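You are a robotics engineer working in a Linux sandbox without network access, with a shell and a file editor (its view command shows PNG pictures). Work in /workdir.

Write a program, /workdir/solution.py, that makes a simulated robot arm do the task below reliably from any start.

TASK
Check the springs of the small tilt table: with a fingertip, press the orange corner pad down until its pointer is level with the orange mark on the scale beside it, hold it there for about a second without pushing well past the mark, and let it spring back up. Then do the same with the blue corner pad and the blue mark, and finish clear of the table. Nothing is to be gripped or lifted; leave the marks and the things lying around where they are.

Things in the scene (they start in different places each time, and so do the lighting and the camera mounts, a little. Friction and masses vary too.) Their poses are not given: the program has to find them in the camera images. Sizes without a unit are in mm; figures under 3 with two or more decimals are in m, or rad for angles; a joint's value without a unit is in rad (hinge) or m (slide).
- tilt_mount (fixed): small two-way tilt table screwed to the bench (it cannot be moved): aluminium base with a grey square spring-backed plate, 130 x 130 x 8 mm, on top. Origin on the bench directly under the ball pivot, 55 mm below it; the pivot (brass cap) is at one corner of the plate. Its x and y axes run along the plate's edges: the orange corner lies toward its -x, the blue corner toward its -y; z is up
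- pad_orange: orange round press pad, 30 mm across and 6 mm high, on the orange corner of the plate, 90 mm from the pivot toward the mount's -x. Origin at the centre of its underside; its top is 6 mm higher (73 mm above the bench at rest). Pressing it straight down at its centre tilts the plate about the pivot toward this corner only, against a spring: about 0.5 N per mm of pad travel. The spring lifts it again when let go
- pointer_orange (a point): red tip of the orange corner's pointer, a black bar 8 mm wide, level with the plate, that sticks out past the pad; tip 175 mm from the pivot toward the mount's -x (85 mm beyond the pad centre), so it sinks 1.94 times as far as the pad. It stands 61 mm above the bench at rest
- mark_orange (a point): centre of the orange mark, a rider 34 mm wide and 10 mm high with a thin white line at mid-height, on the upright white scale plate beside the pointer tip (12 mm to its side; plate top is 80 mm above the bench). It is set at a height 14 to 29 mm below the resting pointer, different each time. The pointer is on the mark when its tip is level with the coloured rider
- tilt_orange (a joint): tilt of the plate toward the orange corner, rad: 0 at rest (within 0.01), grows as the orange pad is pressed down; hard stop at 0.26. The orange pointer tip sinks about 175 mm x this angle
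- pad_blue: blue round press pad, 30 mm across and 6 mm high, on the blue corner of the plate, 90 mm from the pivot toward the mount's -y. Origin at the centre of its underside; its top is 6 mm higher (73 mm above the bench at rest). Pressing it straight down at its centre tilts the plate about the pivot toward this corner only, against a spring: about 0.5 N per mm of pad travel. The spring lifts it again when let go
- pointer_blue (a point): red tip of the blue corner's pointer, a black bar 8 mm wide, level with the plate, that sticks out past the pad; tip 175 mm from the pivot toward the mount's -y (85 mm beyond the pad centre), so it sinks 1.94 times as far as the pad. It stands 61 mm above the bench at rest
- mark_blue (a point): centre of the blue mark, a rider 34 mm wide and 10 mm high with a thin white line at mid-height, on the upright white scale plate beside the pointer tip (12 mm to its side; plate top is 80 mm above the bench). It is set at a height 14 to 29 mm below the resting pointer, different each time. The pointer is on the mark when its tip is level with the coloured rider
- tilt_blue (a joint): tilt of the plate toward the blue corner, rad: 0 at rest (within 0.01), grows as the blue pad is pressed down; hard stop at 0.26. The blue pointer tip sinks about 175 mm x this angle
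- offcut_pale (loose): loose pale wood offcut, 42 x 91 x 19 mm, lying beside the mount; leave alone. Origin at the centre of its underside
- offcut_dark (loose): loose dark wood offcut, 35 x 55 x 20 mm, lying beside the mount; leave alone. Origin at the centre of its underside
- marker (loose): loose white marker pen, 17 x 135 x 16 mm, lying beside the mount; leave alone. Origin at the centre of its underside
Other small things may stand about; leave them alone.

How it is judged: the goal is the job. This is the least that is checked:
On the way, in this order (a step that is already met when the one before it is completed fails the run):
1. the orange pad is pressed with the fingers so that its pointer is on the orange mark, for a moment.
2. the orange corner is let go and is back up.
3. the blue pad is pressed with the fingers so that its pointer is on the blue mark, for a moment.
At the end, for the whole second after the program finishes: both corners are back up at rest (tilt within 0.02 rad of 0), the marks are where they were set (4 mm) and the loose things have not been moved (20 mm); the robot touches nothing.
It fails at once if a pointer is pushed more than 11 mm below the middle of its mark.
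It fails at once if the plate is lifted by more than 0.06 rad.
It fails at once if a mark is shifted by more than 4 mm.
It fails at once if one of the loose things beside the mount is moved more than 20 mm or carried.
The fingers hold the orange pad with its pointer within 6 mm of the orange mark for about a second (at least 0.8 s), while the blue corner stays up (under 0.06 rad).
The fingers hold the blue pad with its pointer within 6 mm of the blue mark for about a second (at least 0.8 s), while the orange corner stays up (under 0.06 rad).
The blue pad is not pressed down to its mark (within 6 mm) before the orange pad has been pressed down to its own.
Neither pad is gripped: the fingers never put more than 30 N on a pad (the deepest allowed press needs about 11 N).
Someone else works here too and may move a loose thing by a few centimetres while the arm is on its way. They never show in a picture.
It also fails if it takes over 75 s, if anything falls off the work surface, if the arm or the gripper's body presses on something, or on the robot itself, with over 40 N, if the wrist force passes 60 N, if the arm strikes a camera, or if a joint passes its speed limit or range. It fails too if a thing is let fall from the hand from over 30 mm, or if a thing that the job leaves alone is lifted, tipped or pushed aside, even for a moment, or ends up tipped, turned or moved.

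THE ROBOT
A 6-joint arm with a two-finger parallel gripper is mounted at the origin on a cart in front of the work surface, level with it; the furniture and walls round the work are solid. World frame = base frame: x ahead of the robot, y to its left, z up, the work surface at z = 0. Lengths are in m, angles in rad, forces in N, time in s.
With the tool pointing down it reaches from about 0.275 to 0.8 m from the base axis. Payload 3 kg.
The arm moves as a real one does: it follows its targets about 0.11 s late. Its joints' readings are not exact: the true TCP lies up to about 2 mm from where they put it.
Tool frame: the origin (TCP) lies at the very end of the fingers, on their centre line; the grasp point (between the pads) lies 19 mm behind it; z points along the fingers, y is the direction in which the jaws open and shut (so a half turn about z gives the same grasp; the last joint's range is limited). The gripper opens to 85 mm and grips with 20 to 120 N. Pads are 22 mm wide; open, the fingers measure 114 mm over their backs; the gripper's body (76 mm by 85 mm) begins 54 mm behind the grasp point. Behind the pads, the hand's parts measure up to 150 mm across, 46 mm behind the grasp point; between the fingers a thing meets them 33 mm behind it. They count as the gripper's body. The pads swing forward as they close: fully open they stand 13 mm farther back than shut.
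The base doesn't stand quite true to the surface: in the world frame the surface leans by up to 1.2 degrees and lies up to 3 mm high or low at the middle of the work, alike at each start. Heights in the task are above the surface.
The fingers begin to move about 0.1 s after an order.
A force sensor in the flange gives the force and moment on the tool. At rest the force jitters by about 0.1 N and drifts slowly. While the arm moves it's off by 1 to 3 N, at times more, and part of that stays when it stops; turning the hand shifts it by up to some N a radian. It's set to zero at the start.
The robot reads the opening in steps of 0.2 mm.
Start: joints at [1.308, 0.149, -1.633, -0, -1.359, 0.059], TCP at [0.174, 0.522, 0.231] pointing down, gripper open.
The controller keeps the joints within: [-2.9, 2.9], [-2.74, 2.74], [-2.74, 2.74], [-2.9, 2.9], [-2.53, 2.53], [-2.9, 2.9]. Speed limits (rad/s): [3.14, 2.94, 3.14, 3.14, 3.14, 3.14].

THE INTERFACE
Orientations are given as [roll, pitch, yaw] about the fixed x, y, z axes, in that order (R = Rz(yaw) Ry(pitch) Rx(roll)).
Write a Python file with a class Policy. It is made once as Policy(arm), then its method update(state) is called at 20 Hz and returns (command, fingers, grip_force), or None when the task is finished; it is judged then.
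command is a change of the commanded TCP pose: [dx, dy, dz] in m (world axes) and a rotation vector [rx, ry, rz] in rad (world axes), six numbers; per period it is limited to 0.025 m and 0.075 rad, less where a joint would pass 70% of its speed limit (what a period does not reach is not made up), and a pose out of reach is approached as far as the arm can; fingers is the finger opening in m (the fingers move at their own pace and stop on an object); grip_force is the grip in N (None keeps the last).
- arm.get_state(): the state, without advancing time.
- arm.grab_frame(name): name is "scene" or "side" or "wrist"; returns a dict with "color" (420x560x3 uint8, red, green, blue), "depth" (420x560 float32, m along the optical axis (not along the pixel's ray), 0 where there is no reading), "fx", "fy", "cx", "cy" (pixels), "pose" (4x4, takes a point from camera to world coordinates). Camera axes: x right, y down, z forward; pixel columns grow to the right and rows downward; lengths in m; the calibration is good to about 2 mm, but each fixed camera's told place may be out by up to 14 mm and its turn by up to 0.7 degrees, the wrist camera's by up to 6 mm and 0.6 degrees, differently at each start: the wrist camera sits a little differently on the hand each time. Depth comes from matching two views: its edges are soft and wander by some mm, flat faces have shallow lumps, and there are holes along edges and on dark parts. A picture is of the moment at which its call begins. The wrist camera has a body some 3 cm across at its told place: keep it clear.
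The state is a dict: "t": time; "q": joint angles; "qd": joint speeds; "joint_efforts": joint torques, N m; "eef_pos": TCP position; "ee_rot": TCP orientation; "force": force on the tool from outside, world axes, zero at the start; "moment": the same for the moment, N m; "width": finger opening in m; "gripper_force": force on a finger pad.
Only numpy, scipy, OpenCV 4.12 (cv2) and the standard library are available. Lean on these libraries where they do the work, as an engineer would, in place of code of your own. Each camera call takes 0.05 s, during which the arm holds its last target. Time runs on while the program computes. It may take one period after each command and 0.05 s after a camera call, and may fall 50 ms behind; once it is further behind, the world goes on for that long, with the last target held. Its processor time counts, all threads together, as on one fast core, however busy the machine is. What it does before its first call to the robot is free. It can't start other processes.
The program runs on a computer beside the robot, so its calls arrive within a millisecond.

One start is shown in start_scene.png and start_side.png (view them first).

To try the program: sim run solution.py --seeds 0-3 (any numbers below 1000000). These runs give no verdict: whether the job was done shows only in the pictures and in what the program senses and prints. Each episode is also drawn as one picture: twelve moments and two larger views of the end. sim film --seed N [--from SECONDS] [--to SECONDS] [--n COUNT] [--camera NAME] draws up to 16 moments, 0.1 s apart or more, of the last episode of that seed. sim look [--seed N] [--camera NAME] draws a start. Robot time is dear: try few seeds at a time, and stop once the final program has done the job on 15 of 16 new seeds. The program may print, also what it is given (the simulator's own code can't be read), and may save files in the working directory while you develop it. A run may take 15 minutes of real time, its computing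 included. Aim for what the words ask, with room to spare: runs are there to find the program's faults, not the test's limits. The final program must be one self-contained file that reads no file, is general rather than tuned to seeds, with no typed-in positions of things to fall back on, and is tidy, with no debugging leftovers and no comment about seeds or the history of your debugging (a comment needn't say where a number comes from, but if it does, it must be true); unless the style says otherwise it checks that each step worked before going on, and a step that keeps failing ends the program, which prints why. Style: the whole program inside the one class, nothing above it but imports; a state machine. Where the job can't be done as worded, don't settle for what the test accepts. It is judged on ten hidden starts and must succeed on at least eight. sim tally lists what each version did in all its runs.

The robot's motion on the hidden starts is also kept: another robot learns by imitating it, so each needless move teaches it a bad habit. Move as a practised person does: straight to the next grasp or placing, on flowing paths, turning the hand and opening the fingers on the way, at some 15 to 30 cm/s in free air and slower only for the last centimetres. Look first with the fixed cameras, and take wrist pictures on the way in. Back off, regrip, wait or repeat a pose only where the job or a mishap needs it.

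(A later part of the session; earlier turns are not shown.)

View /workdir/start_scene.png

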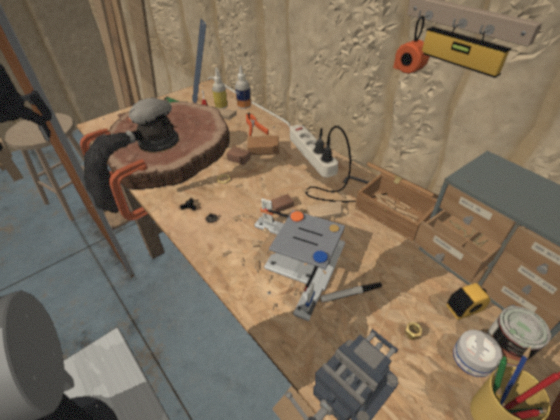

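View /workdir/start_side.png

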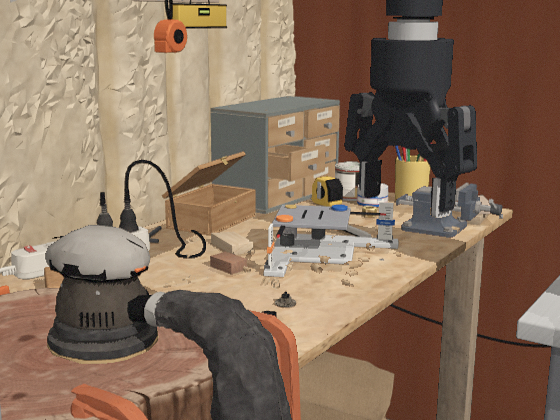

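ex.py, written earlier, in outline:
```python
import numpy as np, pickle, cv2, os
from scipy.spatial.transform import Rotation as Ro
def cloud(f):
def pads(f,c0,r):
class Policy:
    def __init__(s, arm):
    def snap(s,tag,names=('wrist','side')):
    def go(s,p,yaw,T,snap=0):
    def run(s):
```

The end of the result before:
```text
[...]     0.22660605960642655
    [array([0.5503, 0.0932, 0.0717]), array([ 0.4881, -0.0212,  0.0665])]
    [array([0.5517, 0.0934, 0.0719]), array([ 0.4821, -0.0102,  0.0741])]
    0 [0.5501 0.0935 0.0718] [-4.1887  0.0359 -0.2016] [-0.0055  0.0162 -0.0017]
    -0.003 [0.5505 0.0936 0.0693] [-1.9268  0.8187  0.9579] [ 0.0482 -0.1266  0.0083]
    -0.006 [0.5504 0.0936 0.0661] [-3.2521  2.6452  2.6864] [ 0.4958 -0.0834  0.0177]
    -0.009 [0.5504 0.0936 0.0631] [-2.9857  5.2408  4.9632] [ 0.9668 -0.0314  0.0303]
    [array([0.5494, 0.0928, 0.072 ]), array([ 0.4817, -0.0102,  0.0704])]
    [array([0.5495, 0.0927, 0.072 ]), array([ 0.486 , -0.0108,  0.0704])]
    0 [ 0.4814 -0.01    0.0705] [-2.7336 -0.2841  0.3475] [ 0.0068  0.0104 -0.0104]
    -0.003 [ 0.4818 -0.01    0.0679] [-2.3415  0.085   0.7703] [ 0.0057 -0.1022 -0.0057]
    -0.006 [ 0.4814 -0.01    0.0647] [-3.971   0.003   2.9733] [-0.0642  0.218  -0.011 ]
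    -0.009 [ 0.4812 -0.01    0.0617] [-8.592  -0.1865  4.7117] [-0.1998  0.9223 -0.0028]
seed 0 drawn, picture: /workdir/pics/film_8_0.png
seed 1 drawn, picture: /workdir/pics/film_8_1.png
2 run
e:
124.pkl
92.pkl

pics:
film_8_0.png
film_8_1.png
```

```bash
cd /workdir; cat > v3.py <<'E'
import pickle,cv2,numpy as np,sys
L,S=pickle.load(open(sys.argv[1],'rb'))
ims=[]
for d in L:
    if d['tag']=='press' and len(ims)%2: pass
    im=d['wrist']['color'][:,:,::-1].copy(); cv2.putText(im,d['tag']+str(d['st']['eef_pos'].round(3)),(5,20),0,.6,(0,255,0),2); ims.append(im)
print(len(ims))
ims=[ims[i] for i in (3,4,5,6,8,9,10,14,15,16,17,21)]
cv2.imwrite('o.png',np.vstack([np.hstack(ims[i:i+3]) for i in range(0,12,3)]))
E
python3 v3.py e/92.pkl
```

View /workdir/o.png

View /workdir/pics/film_8_1.png

```text
22
```

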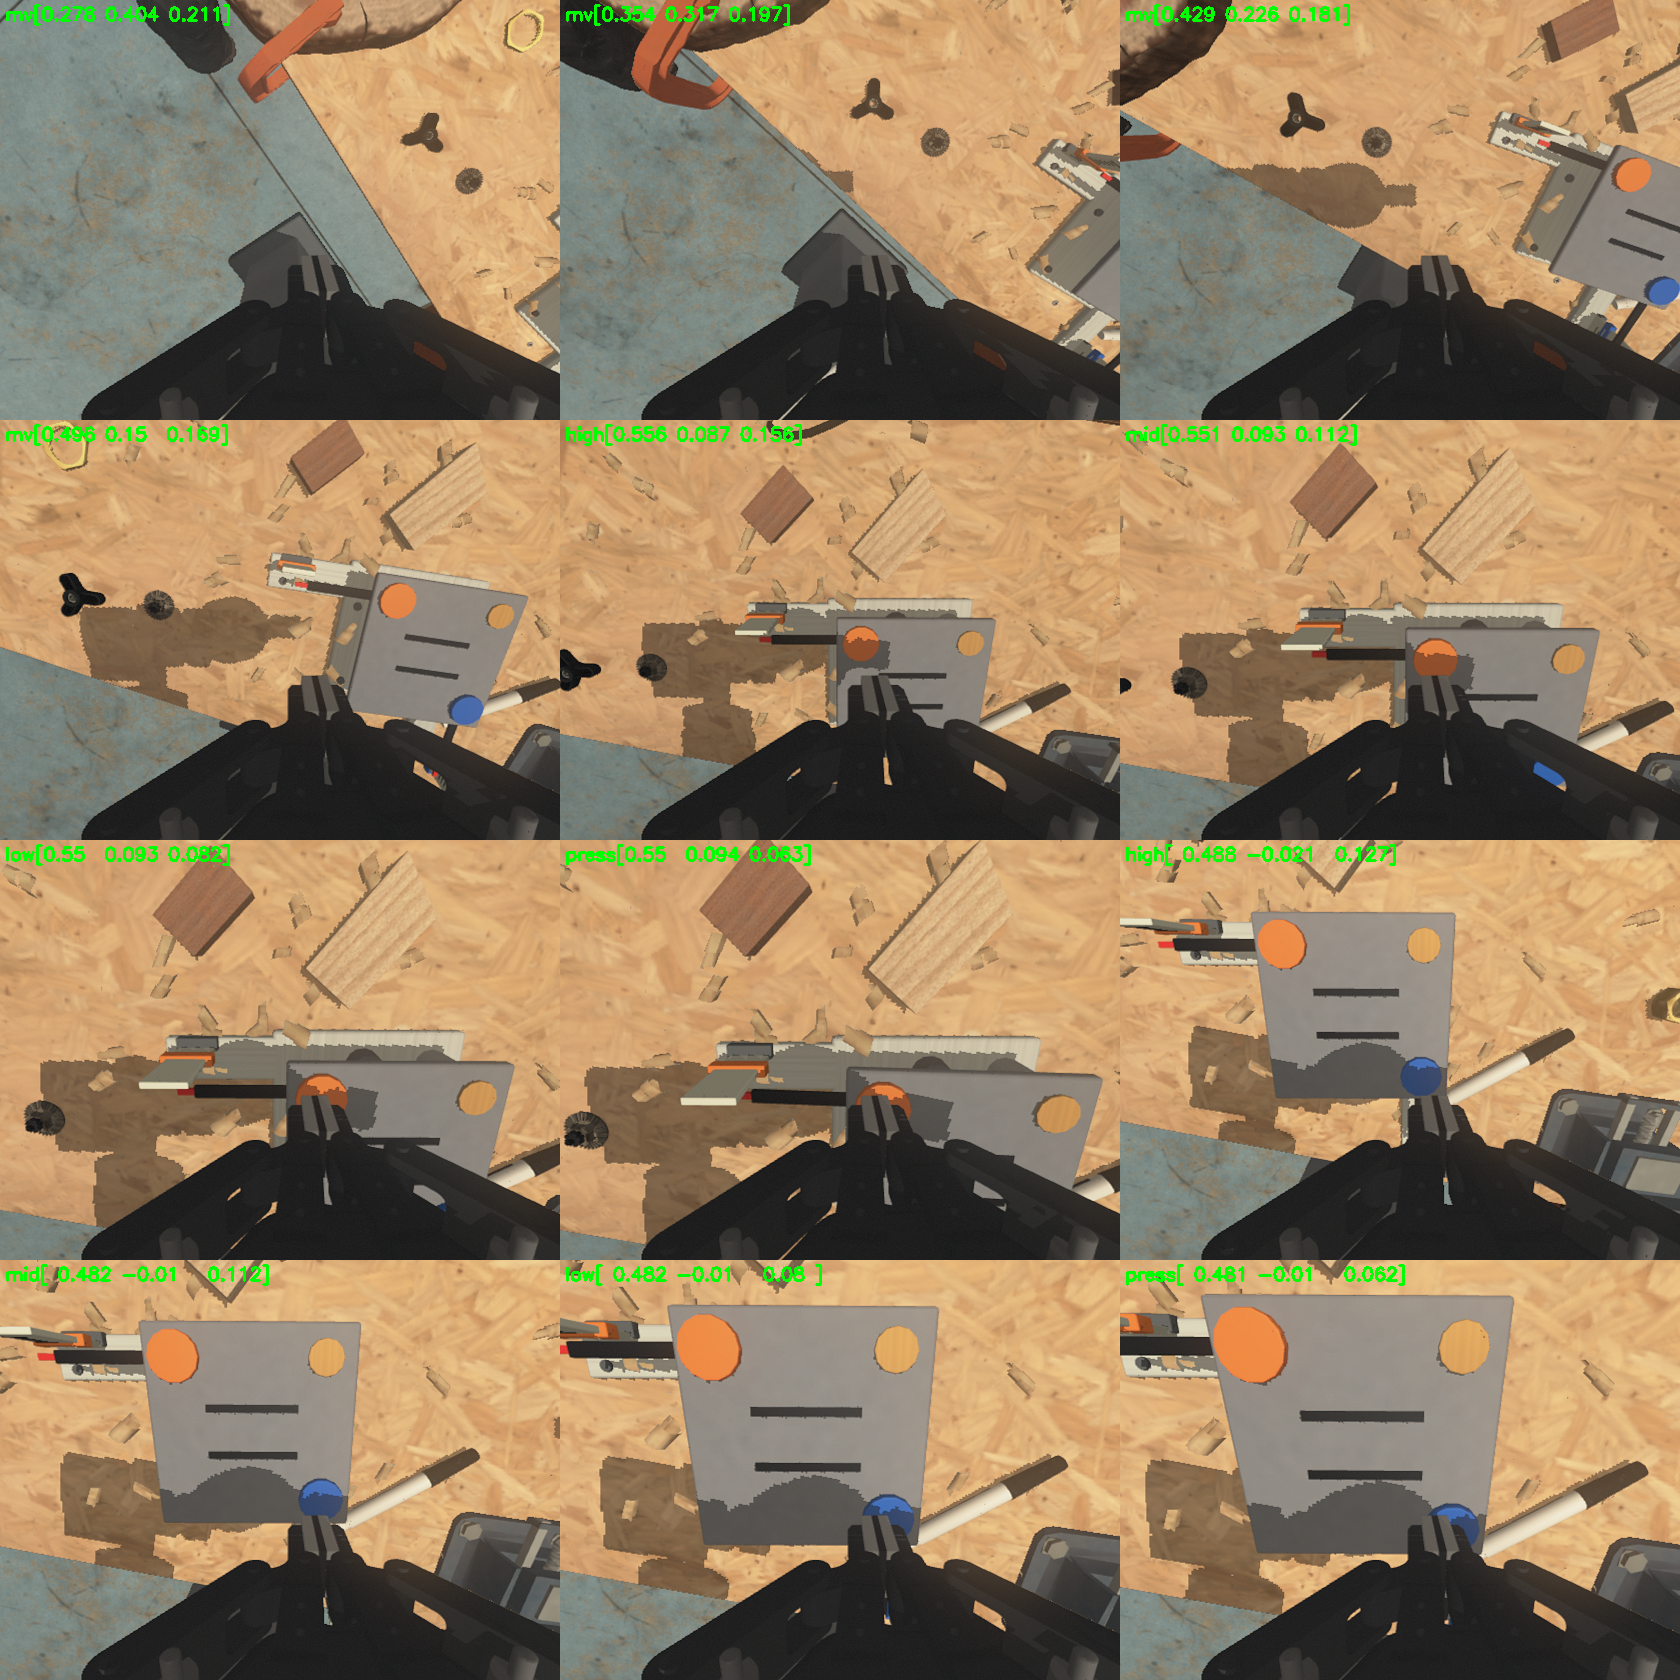

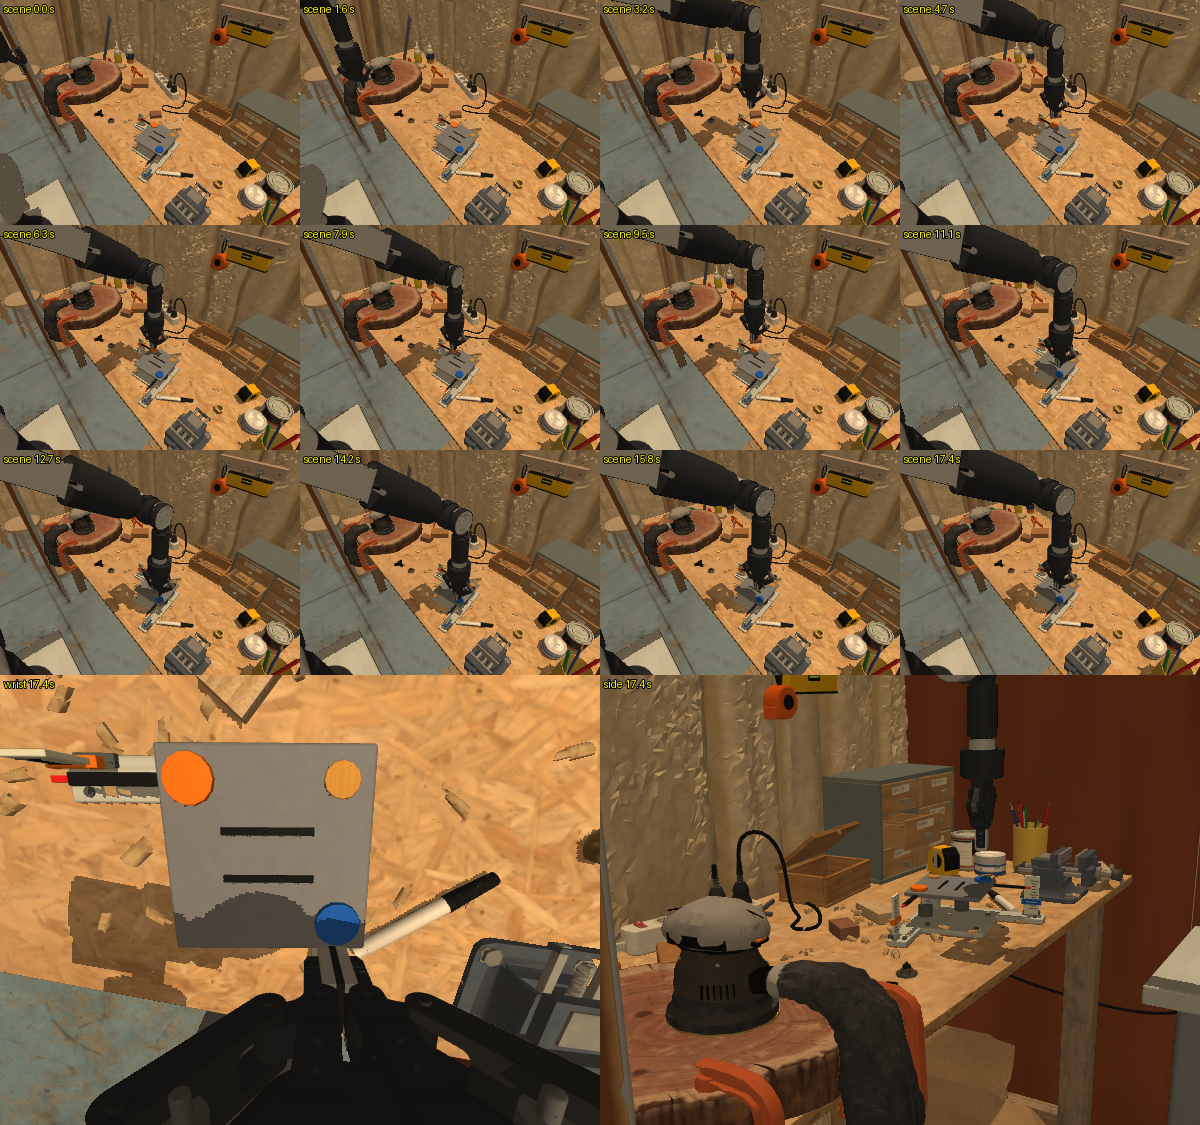

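```bash
cd /workdir; cat > v4.py <<'E'
import pickle,cv2,numpy as np,sys
from scipy.spatial.transform import Rotation as Ro
from ex import cloud
np.set_printoptions(precision=4,suppress=True,linewidth=200)
out=[]
for fn in('e/92.pkl','e/124.pkl'):
    L,S=pickle.load(open(fn,'rb'))
    row=[]
    for i in (4,6,8):
        d=L[i];f=d['wrist'];st=d['st']
        R=Ro.from_euler('xyz',st['ee_rot']).as_matrix()
        print(R.T@(f['pose'][:3,3]-st['eef_pos']),st['width'])
        T=(cloud(f)-st['eef_pos'])@R
        im=cv2.resize(f['color'][240:320,280:370,::-1],None,fx=6,fy=6,interpolation=cv2.INTER_NEAREST)
        im=(255*(im/255.)**.6).astype('u1')
        for p in ([0,0,0],[.011,0,0],[.011,.0075,0],[.011,-.0075,0],[.011,0,-.0375]):
            c=f['pose'][:3,:3].T@(R@p+st['eef_pos']-f['pose'][:3,3])
            u,v=c[0]/c[2]*f['fx']+f['cx'],c[1]/c[2]*f['fy']+f['cy']
            cv2.circle(im,(int((u-280+.5)*6),int((v-240+.5)*6)),3,(0,255,0),-1)
        row.append(im)
        if i==6:
            dd=cv2.applyColorMap(np.clip((f['depth'][240:320,280:370]-.08)*2000,0,255).astype('u1'),cv2.COLORMAP_TURBO)
            row.append(cv2.resize(dd,None,fx=6,fy=6,interpolation=cv2.INTER_NEAREST))
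            print(T[250:310:4,318])
    out.append(np.hstack(row))
cv2.imwrite('o.png',np.vstack(out))
out=[]
for fn in('e/92.pkl','e/124.pkl'):
    L,S=pickle.load(open(fn,'rb'))
    print([ (i,d['tag']) for i,d in enumerate(L)])
    out.append(np.hstack([cv2.resize(L[i]['side']['color'][180:280,235:405,::-1],None,fx=4,fy=4,interpolation=cv2.INTER_NEAREST) for i in (10,14,21)]))
    out.append(np.hstack([cv2.resize(L[i]['wrist']['color'][y:y+100,x:x+170,::-1],None,fx=4,fy=4,interpolation=cv2.INTER_CUBIC) for i,x,y in ((6,250,110),(10,120,190),(15,0,50))]))
cv2.imwrite('o2.png',np.vstack(out))
E
python3 v4.py
```

View /workdir/o.png

View /workdir/o2.png

```text
[ 0.0733 -0.0204 -0.1425] 0.0
[ 0.0733 -0.0204 -0.1425] 0.0
[[-0.066   0.0185  0.1718]
 [ 0.0733 -0.0204 -0.1425]
 [ 0.0094 -0.0036 -0.0079]
 [ 0.0101 -0.0043 -0.0139]
 [ 0.0105 -0.0048 -0.0188]
 [ 0.0099 -0.0051 -0.0215]
 [ 0.0093 -0.0053 -0.024 ]
 [ 0.0095 -0.0058 -0.028 ]
 [ 0.0092 -0.0061 -0.0308]
 [ 0.0097 -0.0065 -0.0349]
 [ 0.0096 -0.0068 -0.0377]
 [ 0.0086 -0.0069 -0.039 ]
 [ 0.008  -0.0071 -0.0409]
 [ 0.0091 -0.0077 -0.0453]
 [ 0.008  -0.0077 -0.0462]]
[ 0.0733 -0.0204 -0.1425] 0.0
[ 0.0733 -0.0204 -0.1425] 0.0
[ 0.0733 -0.0204 -0.1425] 0.0
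[[-0.0698  0.0196  0.1803]
 [-0.075   0.0198  0.1805]
 [-0.0118  0.002   0.0367]
 [ 0.0087 -0.0039 -0.0109]
 [ 0.0084 -0.0043 -0.0146]
 [ 0.0089 -0.0048 -0.0195]
 [ 0.0091 -0.0053 -0.0237]
 [ 0.0079 -0.0054 -0.0251]
 [ 0.0083 -0.0059 -0.0292]
 [ 0.0061 -0.0058 -0.0287]
 [ 0.0055 -0.006  -0.031 ]
 [ 0.0084 -0.0069 -0.0387]
 [ 0.0111 -0.0078 -0.0457]
 [ 0.0119 -0.0082 -0.0494]
 [ 0.0099 -0.0081 -0.049 ]]
[ 0.0733 -0.0204 -0.1425] 0.0
[(0, 'start'), (1, 'mv'), (2, 'mv'), (3, 'mv'), (4, 'mv'), (5, 'mv'), (6, 'mv'), (7, 'mv'), (8, 'high'), (9, 'mid'), (10, 'low'), (11, 'press'), (12, 'press'), (13, 'press'), (14, 'press'), (15, 'high'), (16, 'mid'), (17, 'low'), (18, 'press'), (19, 'press'), (20, 'press'), (21, 'press')]
[(0, 'start'), (1, 'mv'), (2, 'mv'), (3, 'mv'), (4, 'mv'), (5, 'mv'), (6, 'mv'), (7, 'mv'), (8, 'high'), (9, 'mid'), (10, 'low'), (11, 'press'), (12, 'press'), (13, 'press'), (14, 'press'), (15, 'high'), (16, 'mid'), (17, 'low'), (18, 'press'), (19, 'press'), (20, 'press'), (21, 'press')]
```

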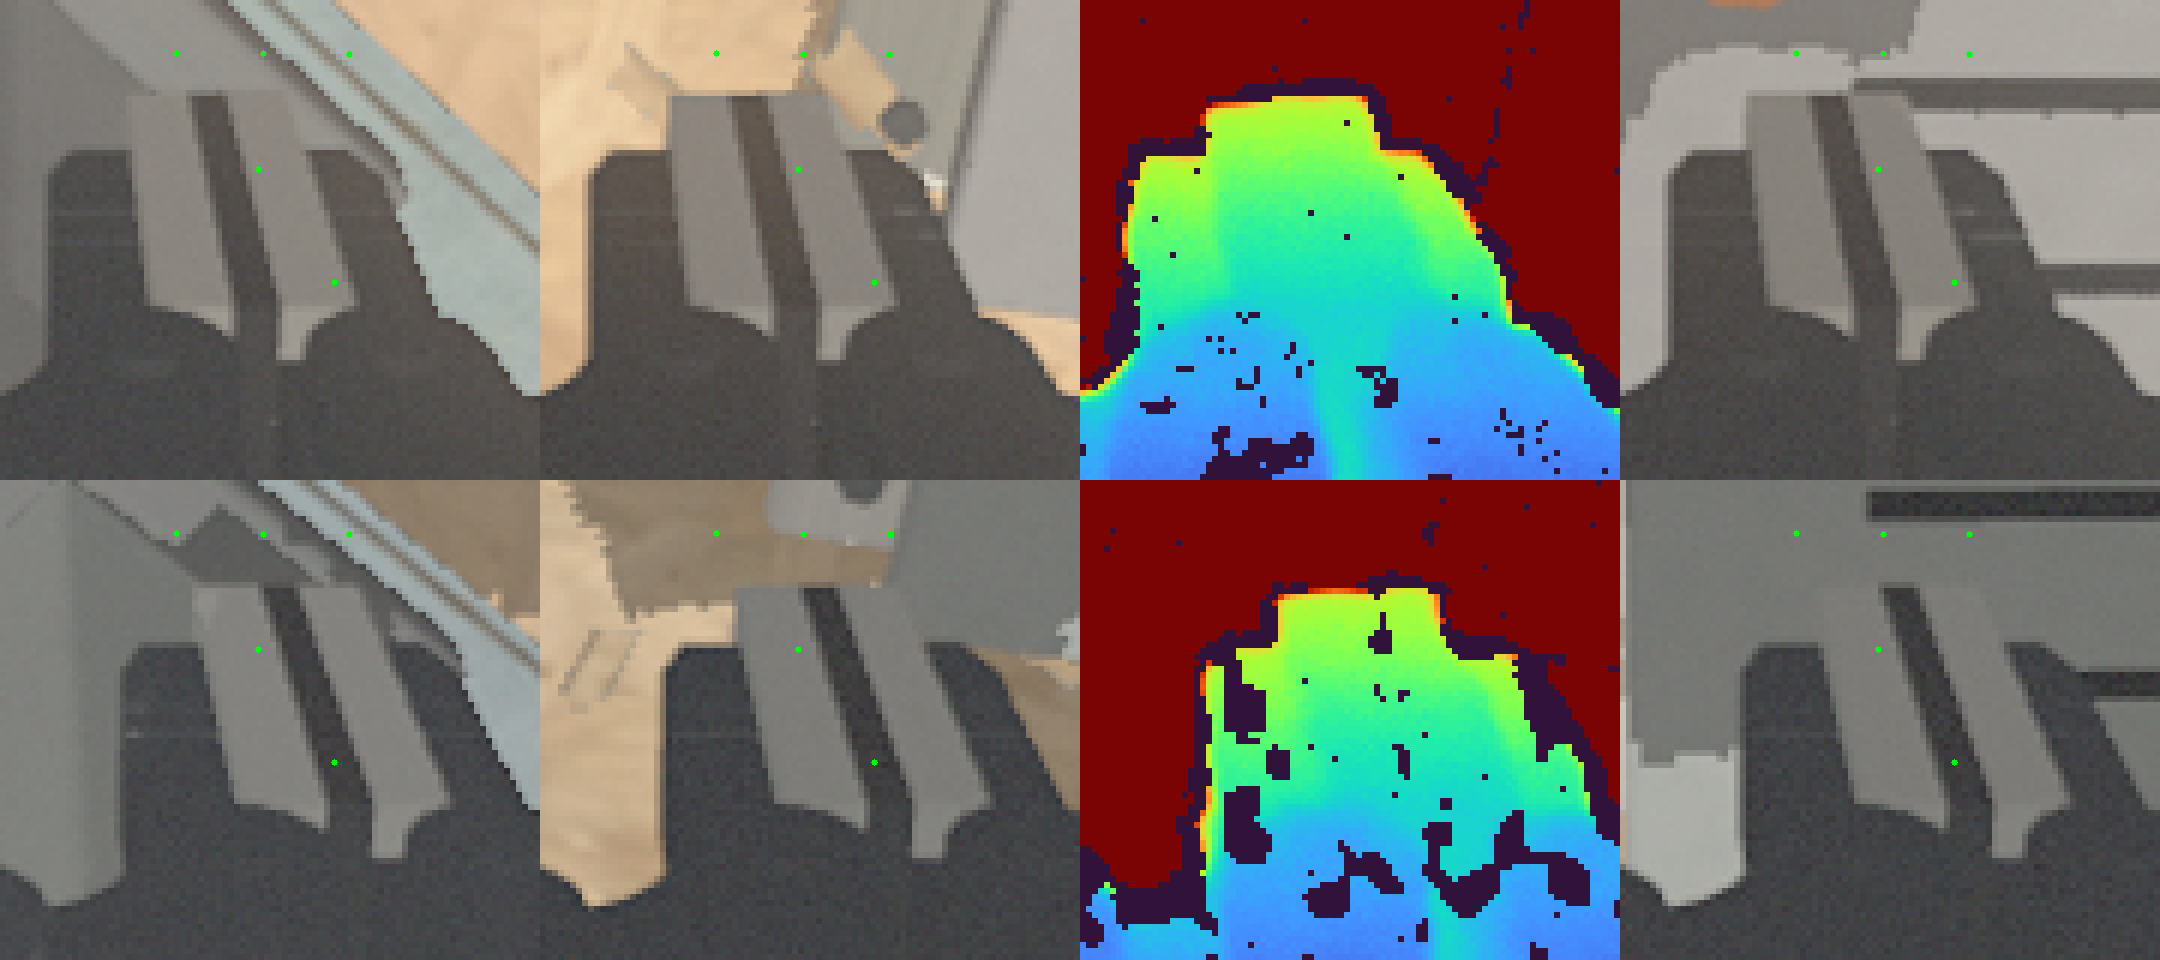

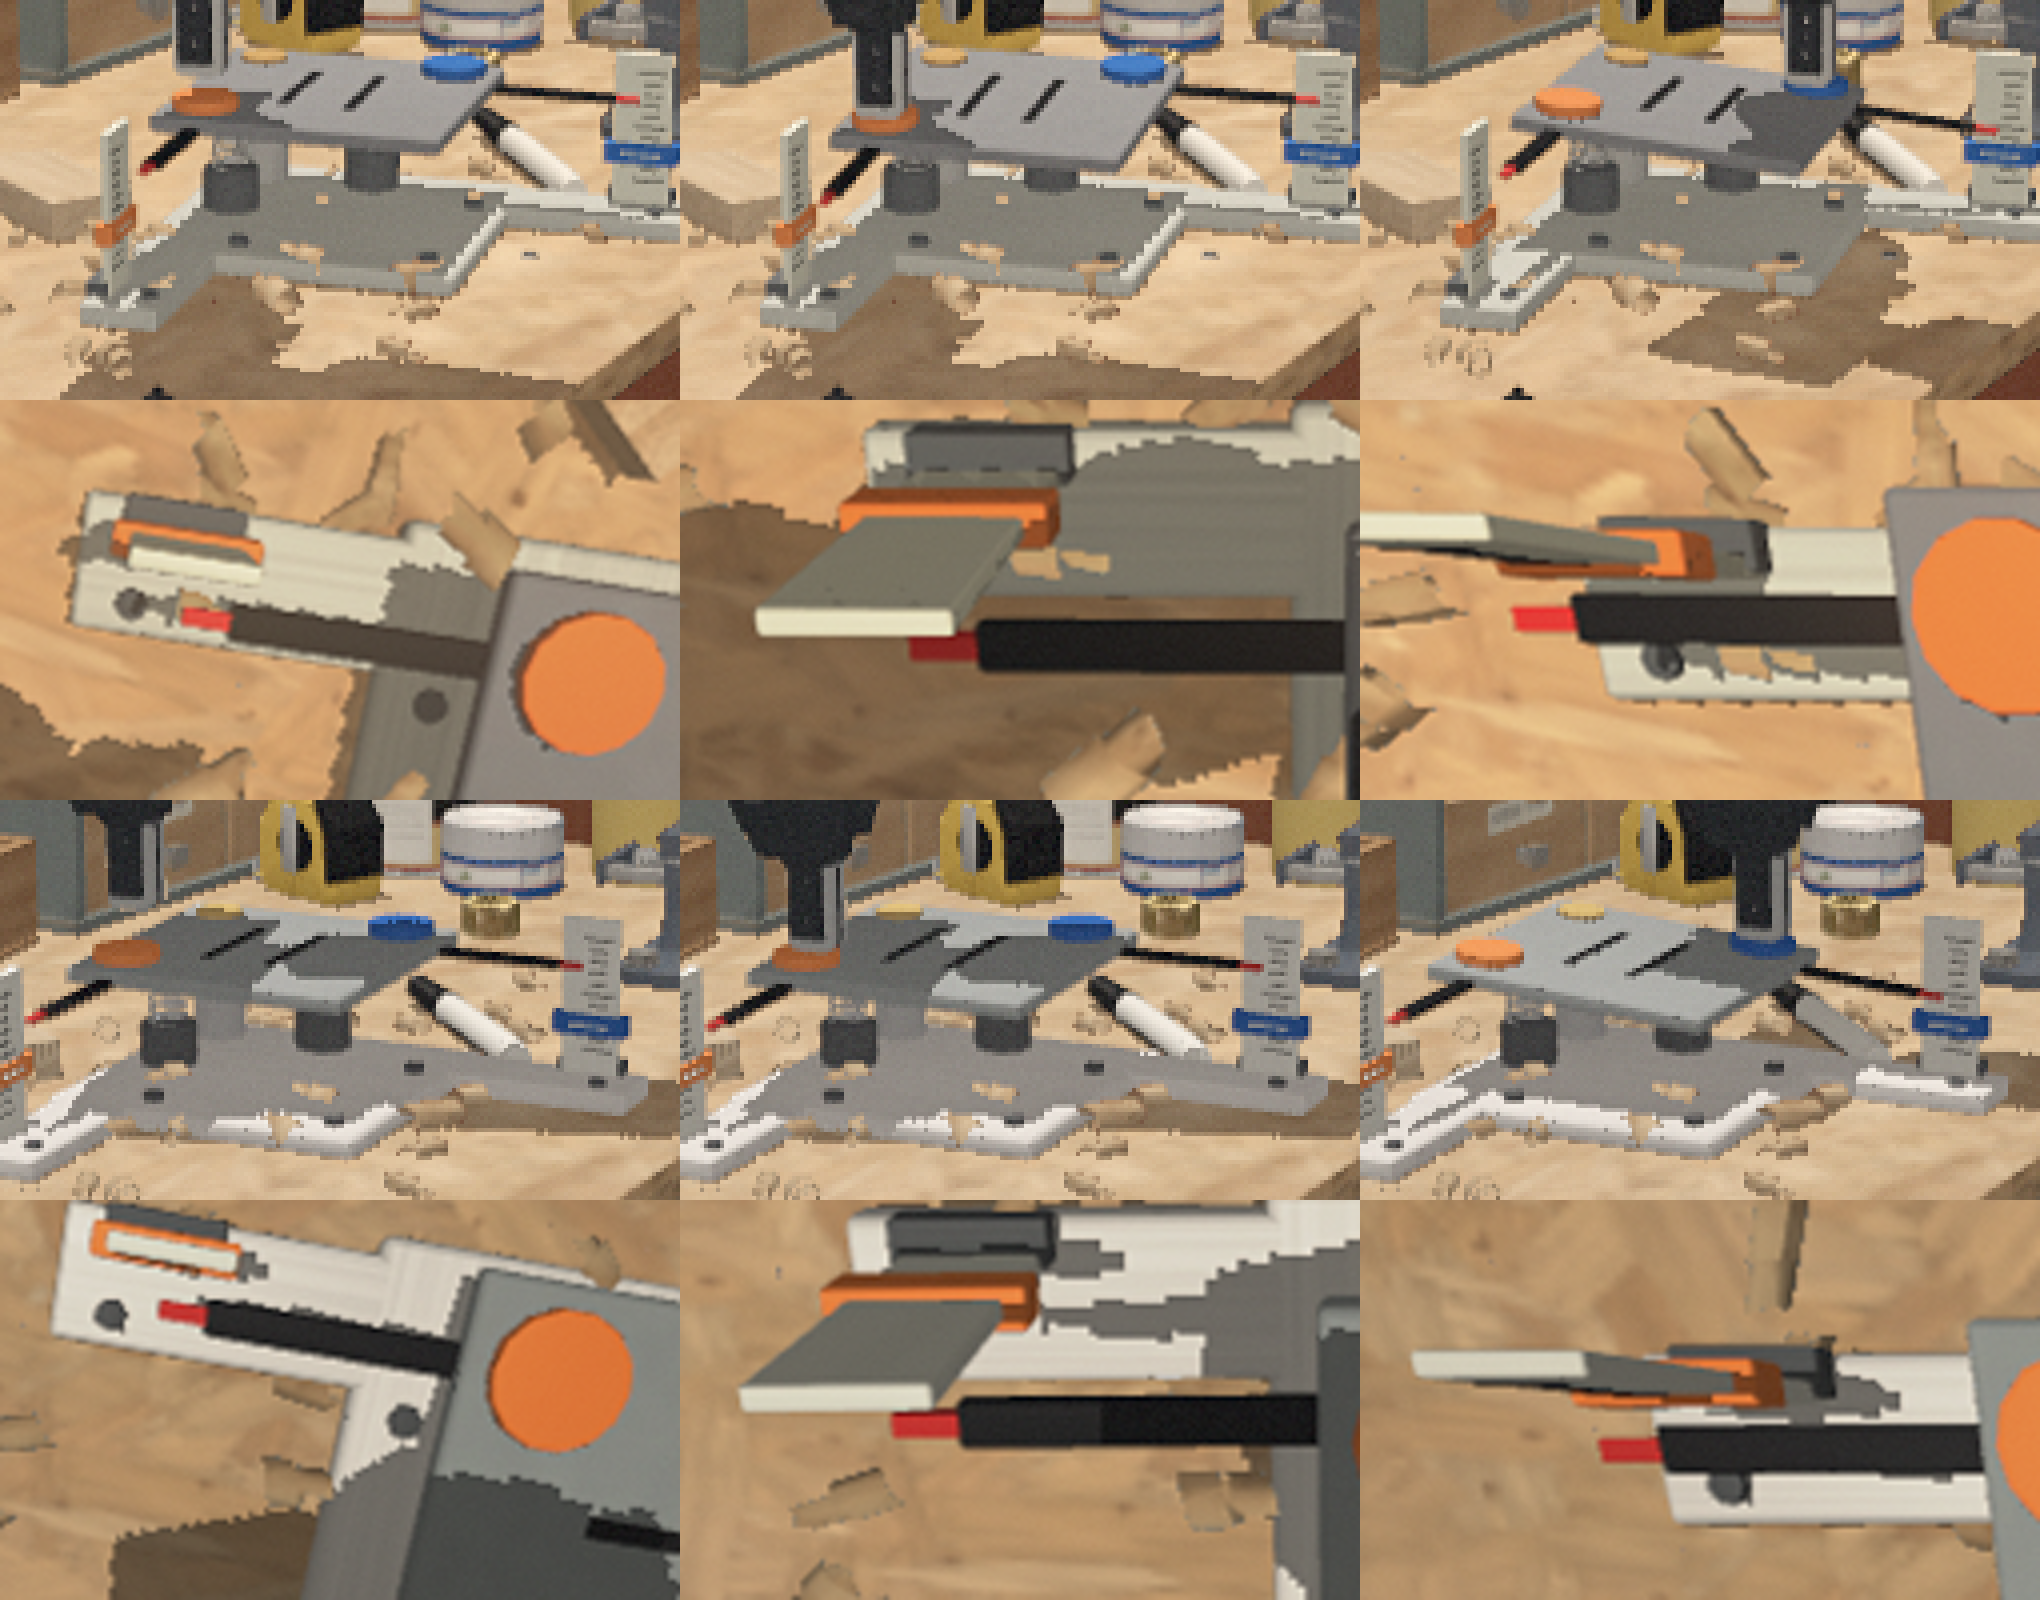

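```bash
cd /workdir; cat > v5.py <<'E'
import pickle,cv2,numpy as np,sys
from ex import cloud
np.set_printoptions(precision=3,suppress=True,linewidth=220)
F=pickle.load(open('d/s4.pkl','rb'))
P=np.vstack([cloud(F[n])[F[n]['depth']>0] for n in ('scene','wrist')])
P=P[P[:,2]<.22]
xs=np.arange(.15,.85,.05); print('    ',xs)
for y in np.arange(.7,-.3,-.05):
    print('%5.2f'%y,np.array([np.max(P[(abs(P[:,0]-x)<.025)&(abs(P[:,1]-y)<.025),2],initial=0) for x in xs]))
L,S=pickle.load(open('e/92.pkl','rb'))
for s in S[60:125]: print(round(s['t'],3),(s['eef_pos']*1e3).round(1),s['force'].round(1))
print([(round(s['t'],2),s['width']) for s in S[:25]])
E
python3 v5.py; for s in 10 11 12 13 14 15 16 17 18 19 20 21; do sim look --seed $s --camera side; done; ls pics
```

```text
     [0.15 0.2  0.25 0.3  0.35 0.4  0.45 0.5  0.55 0.6  0.65 0.7  0.75 0.8 ]
 0.70 [0.    0.    0.025 0.089 0.119 0.09  0.113 0.    0.094 0.066 0.065 0.066 0.051 0.022]
 0.65 [0.    0.    0.081 0.138 0.138 0.177 0.195 0.193 0.17  0.065 0.065 0.066 0.02  0.026]
 0.60 [0.    0.    0.103 0.139 0.139 0.175 0.193 0.192 0.172 0.066 0.064 0.061 0.017 0.026]
 0.55 [0.219 0.    0.032 0.095 0.086 0.084 0.092 0.134 0.063 0.062 0.062 0.06  0.023 0.022]
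 0.50 [0.    0.22  0.219 0.086 0.085 0.077 0.061 0.065 0.064 0.061 0.056 0.036 0.033 0.029]
 0.45 [0.215 0.219 0.219 0.21  0.003 0.006 0.055 0.049 0.006 0.009 0.034 0.039 0.043 0.038]
 0.40 [0.164 0.174 0.17  0.195 0.18  0.014 0.014 0.008 0.005 0.017 0.006 0.009 0.041 0.043]
 0.35 [0.    0.12  0.195 0.171 0.137 0.014 0.013 0.005 0.049 0.048 0.02  0.01  0.01  0.043]
 0.30 [0.    0.056 0.    0.    0.032 0.085 0.041 0.019 0.07  0.046 0.026 0.01  0.007 0.079]
 0.25 [0.    0.    0.006 0.11  0.004 0.022 0.065 0.063 0.068 0.045 0.022 0.008 0.007 0.086]
 0.20 [0.    0.    0.    0.    0.09  0.007 0.069 0.071 0.077 0.05  0.024 0.018 0.008 0.05 ]
 0.15 [0.003 0.    0.    0.    0.087 0.079 0.074 0.073 0.074 0.048 0.024 0.02  0.014 0.056]
 0.10 [0.    0.    0.    0.    0.074 0.074 0.076 0.073 0.074 0.053 0.011 0.014 0.057 0.12 ]
 0.05 [0.    0.    0.    0.    0.004 0.025 0.027 0.006 0.008 0.006 0.009 0.007 0.06  0.129]
-0.00 [0.001 0.    0.    0.    0.003 0.004 0.013 0.013 0.009 0.009 0.008 0.006 0.06  0.136]
-0.05 [0.    0.    0.    0.    0.002 0.004 0.006 0.01  0.008 0.006 0.006 0.007 0.063 0.131]
-0.10 [0.    0.    0.    0.    0.004 0.004 0.005 0.008 0.008 0.007 0.006 0.136 0.218 0.22 ]
-0.15 [0.    0.    0.    0.06  0.05  0.061 0.06  0.02  0.006 0.006 0.008 0.14  0.22  0.22 ]
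-0.20 [0.    0.    0.    0.067 0.091 0.091 0.081 0.057 0.016 0.019 0.008 0.137 0.22  0.22 ]
-0.25 [0.    0.    0.    0.057 0.09  0.091 0.08  0.054 0.018 0.019 0.06  0.139 0.22  0.22 ]
3.5 [554.4  88.9 156.7] [-2.6  0.6 -1.2]
3.55 [555.3  88.  156.5] [-2.1  1.1 -0.8]
3.6 [555.7  87.5 156.3] [-2.5  0.6 -0.8]
3.65 [555.8  87.4 156.3] [-2.9  0.5 -0.7]
3.7 [555.8  87.4 156.3] [-2.9  0.5 -0.7]
3.75 [555.8  87.4 156.3] [-2.6  0.7 -0.8]
3.8 [555.8  87.4 156.3] [-2.7  0.8 -0.8]
3.95 [555.8  87.4 156.3] [-2.8  0.7 -0.7]
4.0 [555.9  87.4 156.3] [-3.4  0.9 -0.9]
4.05 [556.8  87.6 156. ] [-3.8  0.8 -0.4]
4.1 [558.3  87.9 155.1] [-3.5  0.6 -0.6]
4.15 [559.5  88.2 152.6] [-2.8  0.2  1.5]
4.2 [559.2  88.1 147.6] [-3.2 -0.8  0.9]
4.25 [557.7  87.8 140.8] [-3.5 -0.5  0.5]
4.3 [555.8  87.8 133.5] [-2.9 -0.2  0.1]
4.35 [554.   88.4 126.6] [-3.7  0.3 -0.2]
4.4 [552.6  89.4 120.8] [-3.1 -0.3  0.3]
4.45 [551.6  90.4 116.3] [-3.3 -0.7 -0.4]
4.5 [550.9  91.3 113.6] [-2.6 -0.3  0.3]
4.55 [550.6  92.  112.3] [-2.9  0.5 -0.3]
4.6 [550.6  92.5 112.1] [-3.  -0.1  0.3]
4.65 [550.7  92.9 112.1] [-3.3 -0.6  0.6]
4.7 [550.7  93.1 112.1] [-3.7 -0.3  0.2]
4.75 [550.7  93.3 112.1] [-3.2  0.3  0.3]
4.9 [550.7  93.5 112.1] [-3.3 -0.1  0.9]
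4.95 [550.8  93.6 112.1] [-2.9 -0.5  0.8]
5.0 [550.8  93.6 111.6] [-3.7 -0.8  1. ]
5.05 [550.9  93.6 110.3] [-3.6  0.1  1.1]
5.1 [551.   93.7 107.8] [-2.6  0.7  0.8]
5.15 [550.9  93.7 104.3] [-3.   0.2  1.4]
5.2 [550.8  93.6 100.1] [-2.8  0.5  0.5]
5.25 [550.5  93.6  95.5] [-3.5  0.5 -0.3]
5.3 [550.3  93.5  91.2] [-3.6 -0.4  0.5]
5.35 [550.1  93.5  87.5] [-3.2 -1.1  0. ]
5.4 [550.   93.4  84.6] [-3.  -0.7  0.4]
5.45 [549.9  93.4  82.7] [-3.6 -0.8  0. ]
5.5 [549.9  93.4  81.9] [-3.3 -0.5 -0. ]
5.55 [550.1  93.5  81.8] [-3.1 -0.1  0.4]
5.6 [550.1  93.5  81.8] [-3.6  0.1  0.3]
5.65 [550.2  93.5  81.8] [-3.7 -0.   0.1]
5.7 [550.2  93.5  81.8] [-3.4 -0.1  0.3]
5.85 [550.2  93.5  81.8] [-3.7 -0.1  0.4]
5.9 [550.5  93.5  81.8] [-4.   0.3  0.4]
5.95 [551.1  93.7  81.5] [-4.   0.5  0.7]
6.0 [551.4  93.8  79.8] [-4.4 -0.7  1. ]
6.05 [551.2  93.7  77.1] [-2.4 -0.3  0.7]
6.1 [550.7  93.6  74.4] [-3.4  0.5 -0.5]
6.15 [550.2  93.5  72.7] [-3.7  0.3 -0.3]
6.2 [550.   93.4  71.9] [-4.1  0.4  0. ]
6.25 [550.   93.4  71.8] [-4.   0.4  0.3]
6.3 [550.1  93.5  71.8] [-4.   0.2 -0. ]
6.35 [550.1  93.5  71.8] [-4.2  0.  -0.2]
6.5 [550.1  93.5  71.8] [-4.2  0.2  0.1]
6.55 [550.2  93.5  71.8] [-3.9  0.5  0.1]
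6.6 [550.4  93.5  71.8] [-3.6  0.5 -0. ]
6.65 [550.8  93.6  71.7] [-3.2  0.7  0.8]
6.7 [551.1  93.7  71.3] [-3.9 -0.1  0.7]
6.75 [551.2  93.7  70.6] [-3.3  0.2  0.4]
6.8 [551.2  93.7  70.1] [-2.7  0.8  0.6]
6.85 [550.9  93.6  69.7] [-2.7  1.1  0.7]
6.9 [550.6  93.6  69.4] [-2.4  0.7  0.6]
6.95 [550.5  93.6  69.3] [-2.1  0.9  0.8]
7.0 [550.5  93.6  69.3] [-1.9  0.8  1. ]
7.15 [550.5  93.6  69.3] [-1.9  0.6  1.1]
7.2 [550.5  93.6  69.3] [-2.   0.5  1. ]
[(0.0, 0.08537399999999999), (0.2, 0.08537399999999999), (0.25, 0.08537399999999999), (0.3, 0.079794), (0.35, 0.073284), (0.4, 0.066216), (0.45, 0.059148), (0.5, 0.051522), (0.6, 0.036084), (0.65, 0.028272), (0.7, 0.020274), (0.75, 0.012276), (0.8, 0.00465), (0.85, 0.000186), (0.9, 0.0), (0.95, 0.0), (1.05, 0.0), (1.1, 0.0), (1.15, 0.0), (1.2, 0.0), (1.25, 0.0), (1.3, 0.0), (1.35, 0.0), (1.4, 0.0), (1.5, 0.0)]
picture: /workdir/pics/look_1.png
picture: /workdir/pics/look_2.png
picture: /workdir/pics/look_3.png
picture: /workdir/pics/look_4.png
picture: /workdir/pics/look_5.png
picture: /workdir/pics/look_6.png
picture: /workdir/pics/look_7.png
picture: /workdir/pics/look_8.png
picture: /workdir/pics/look_9.png
picture: /workdir/pics/look_10.png
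picture: /workdir/pics/look_11.png
picture: /workdir/pics/look_12.png
film_8_0.png
film_8_1.png
look_1.png
look_10.png
look_11.png
look_12.png
look_2.png
look_3.png
look_4.png
look_5.png
look_6.png
look_7.png
look_8.png
look_9.png
```

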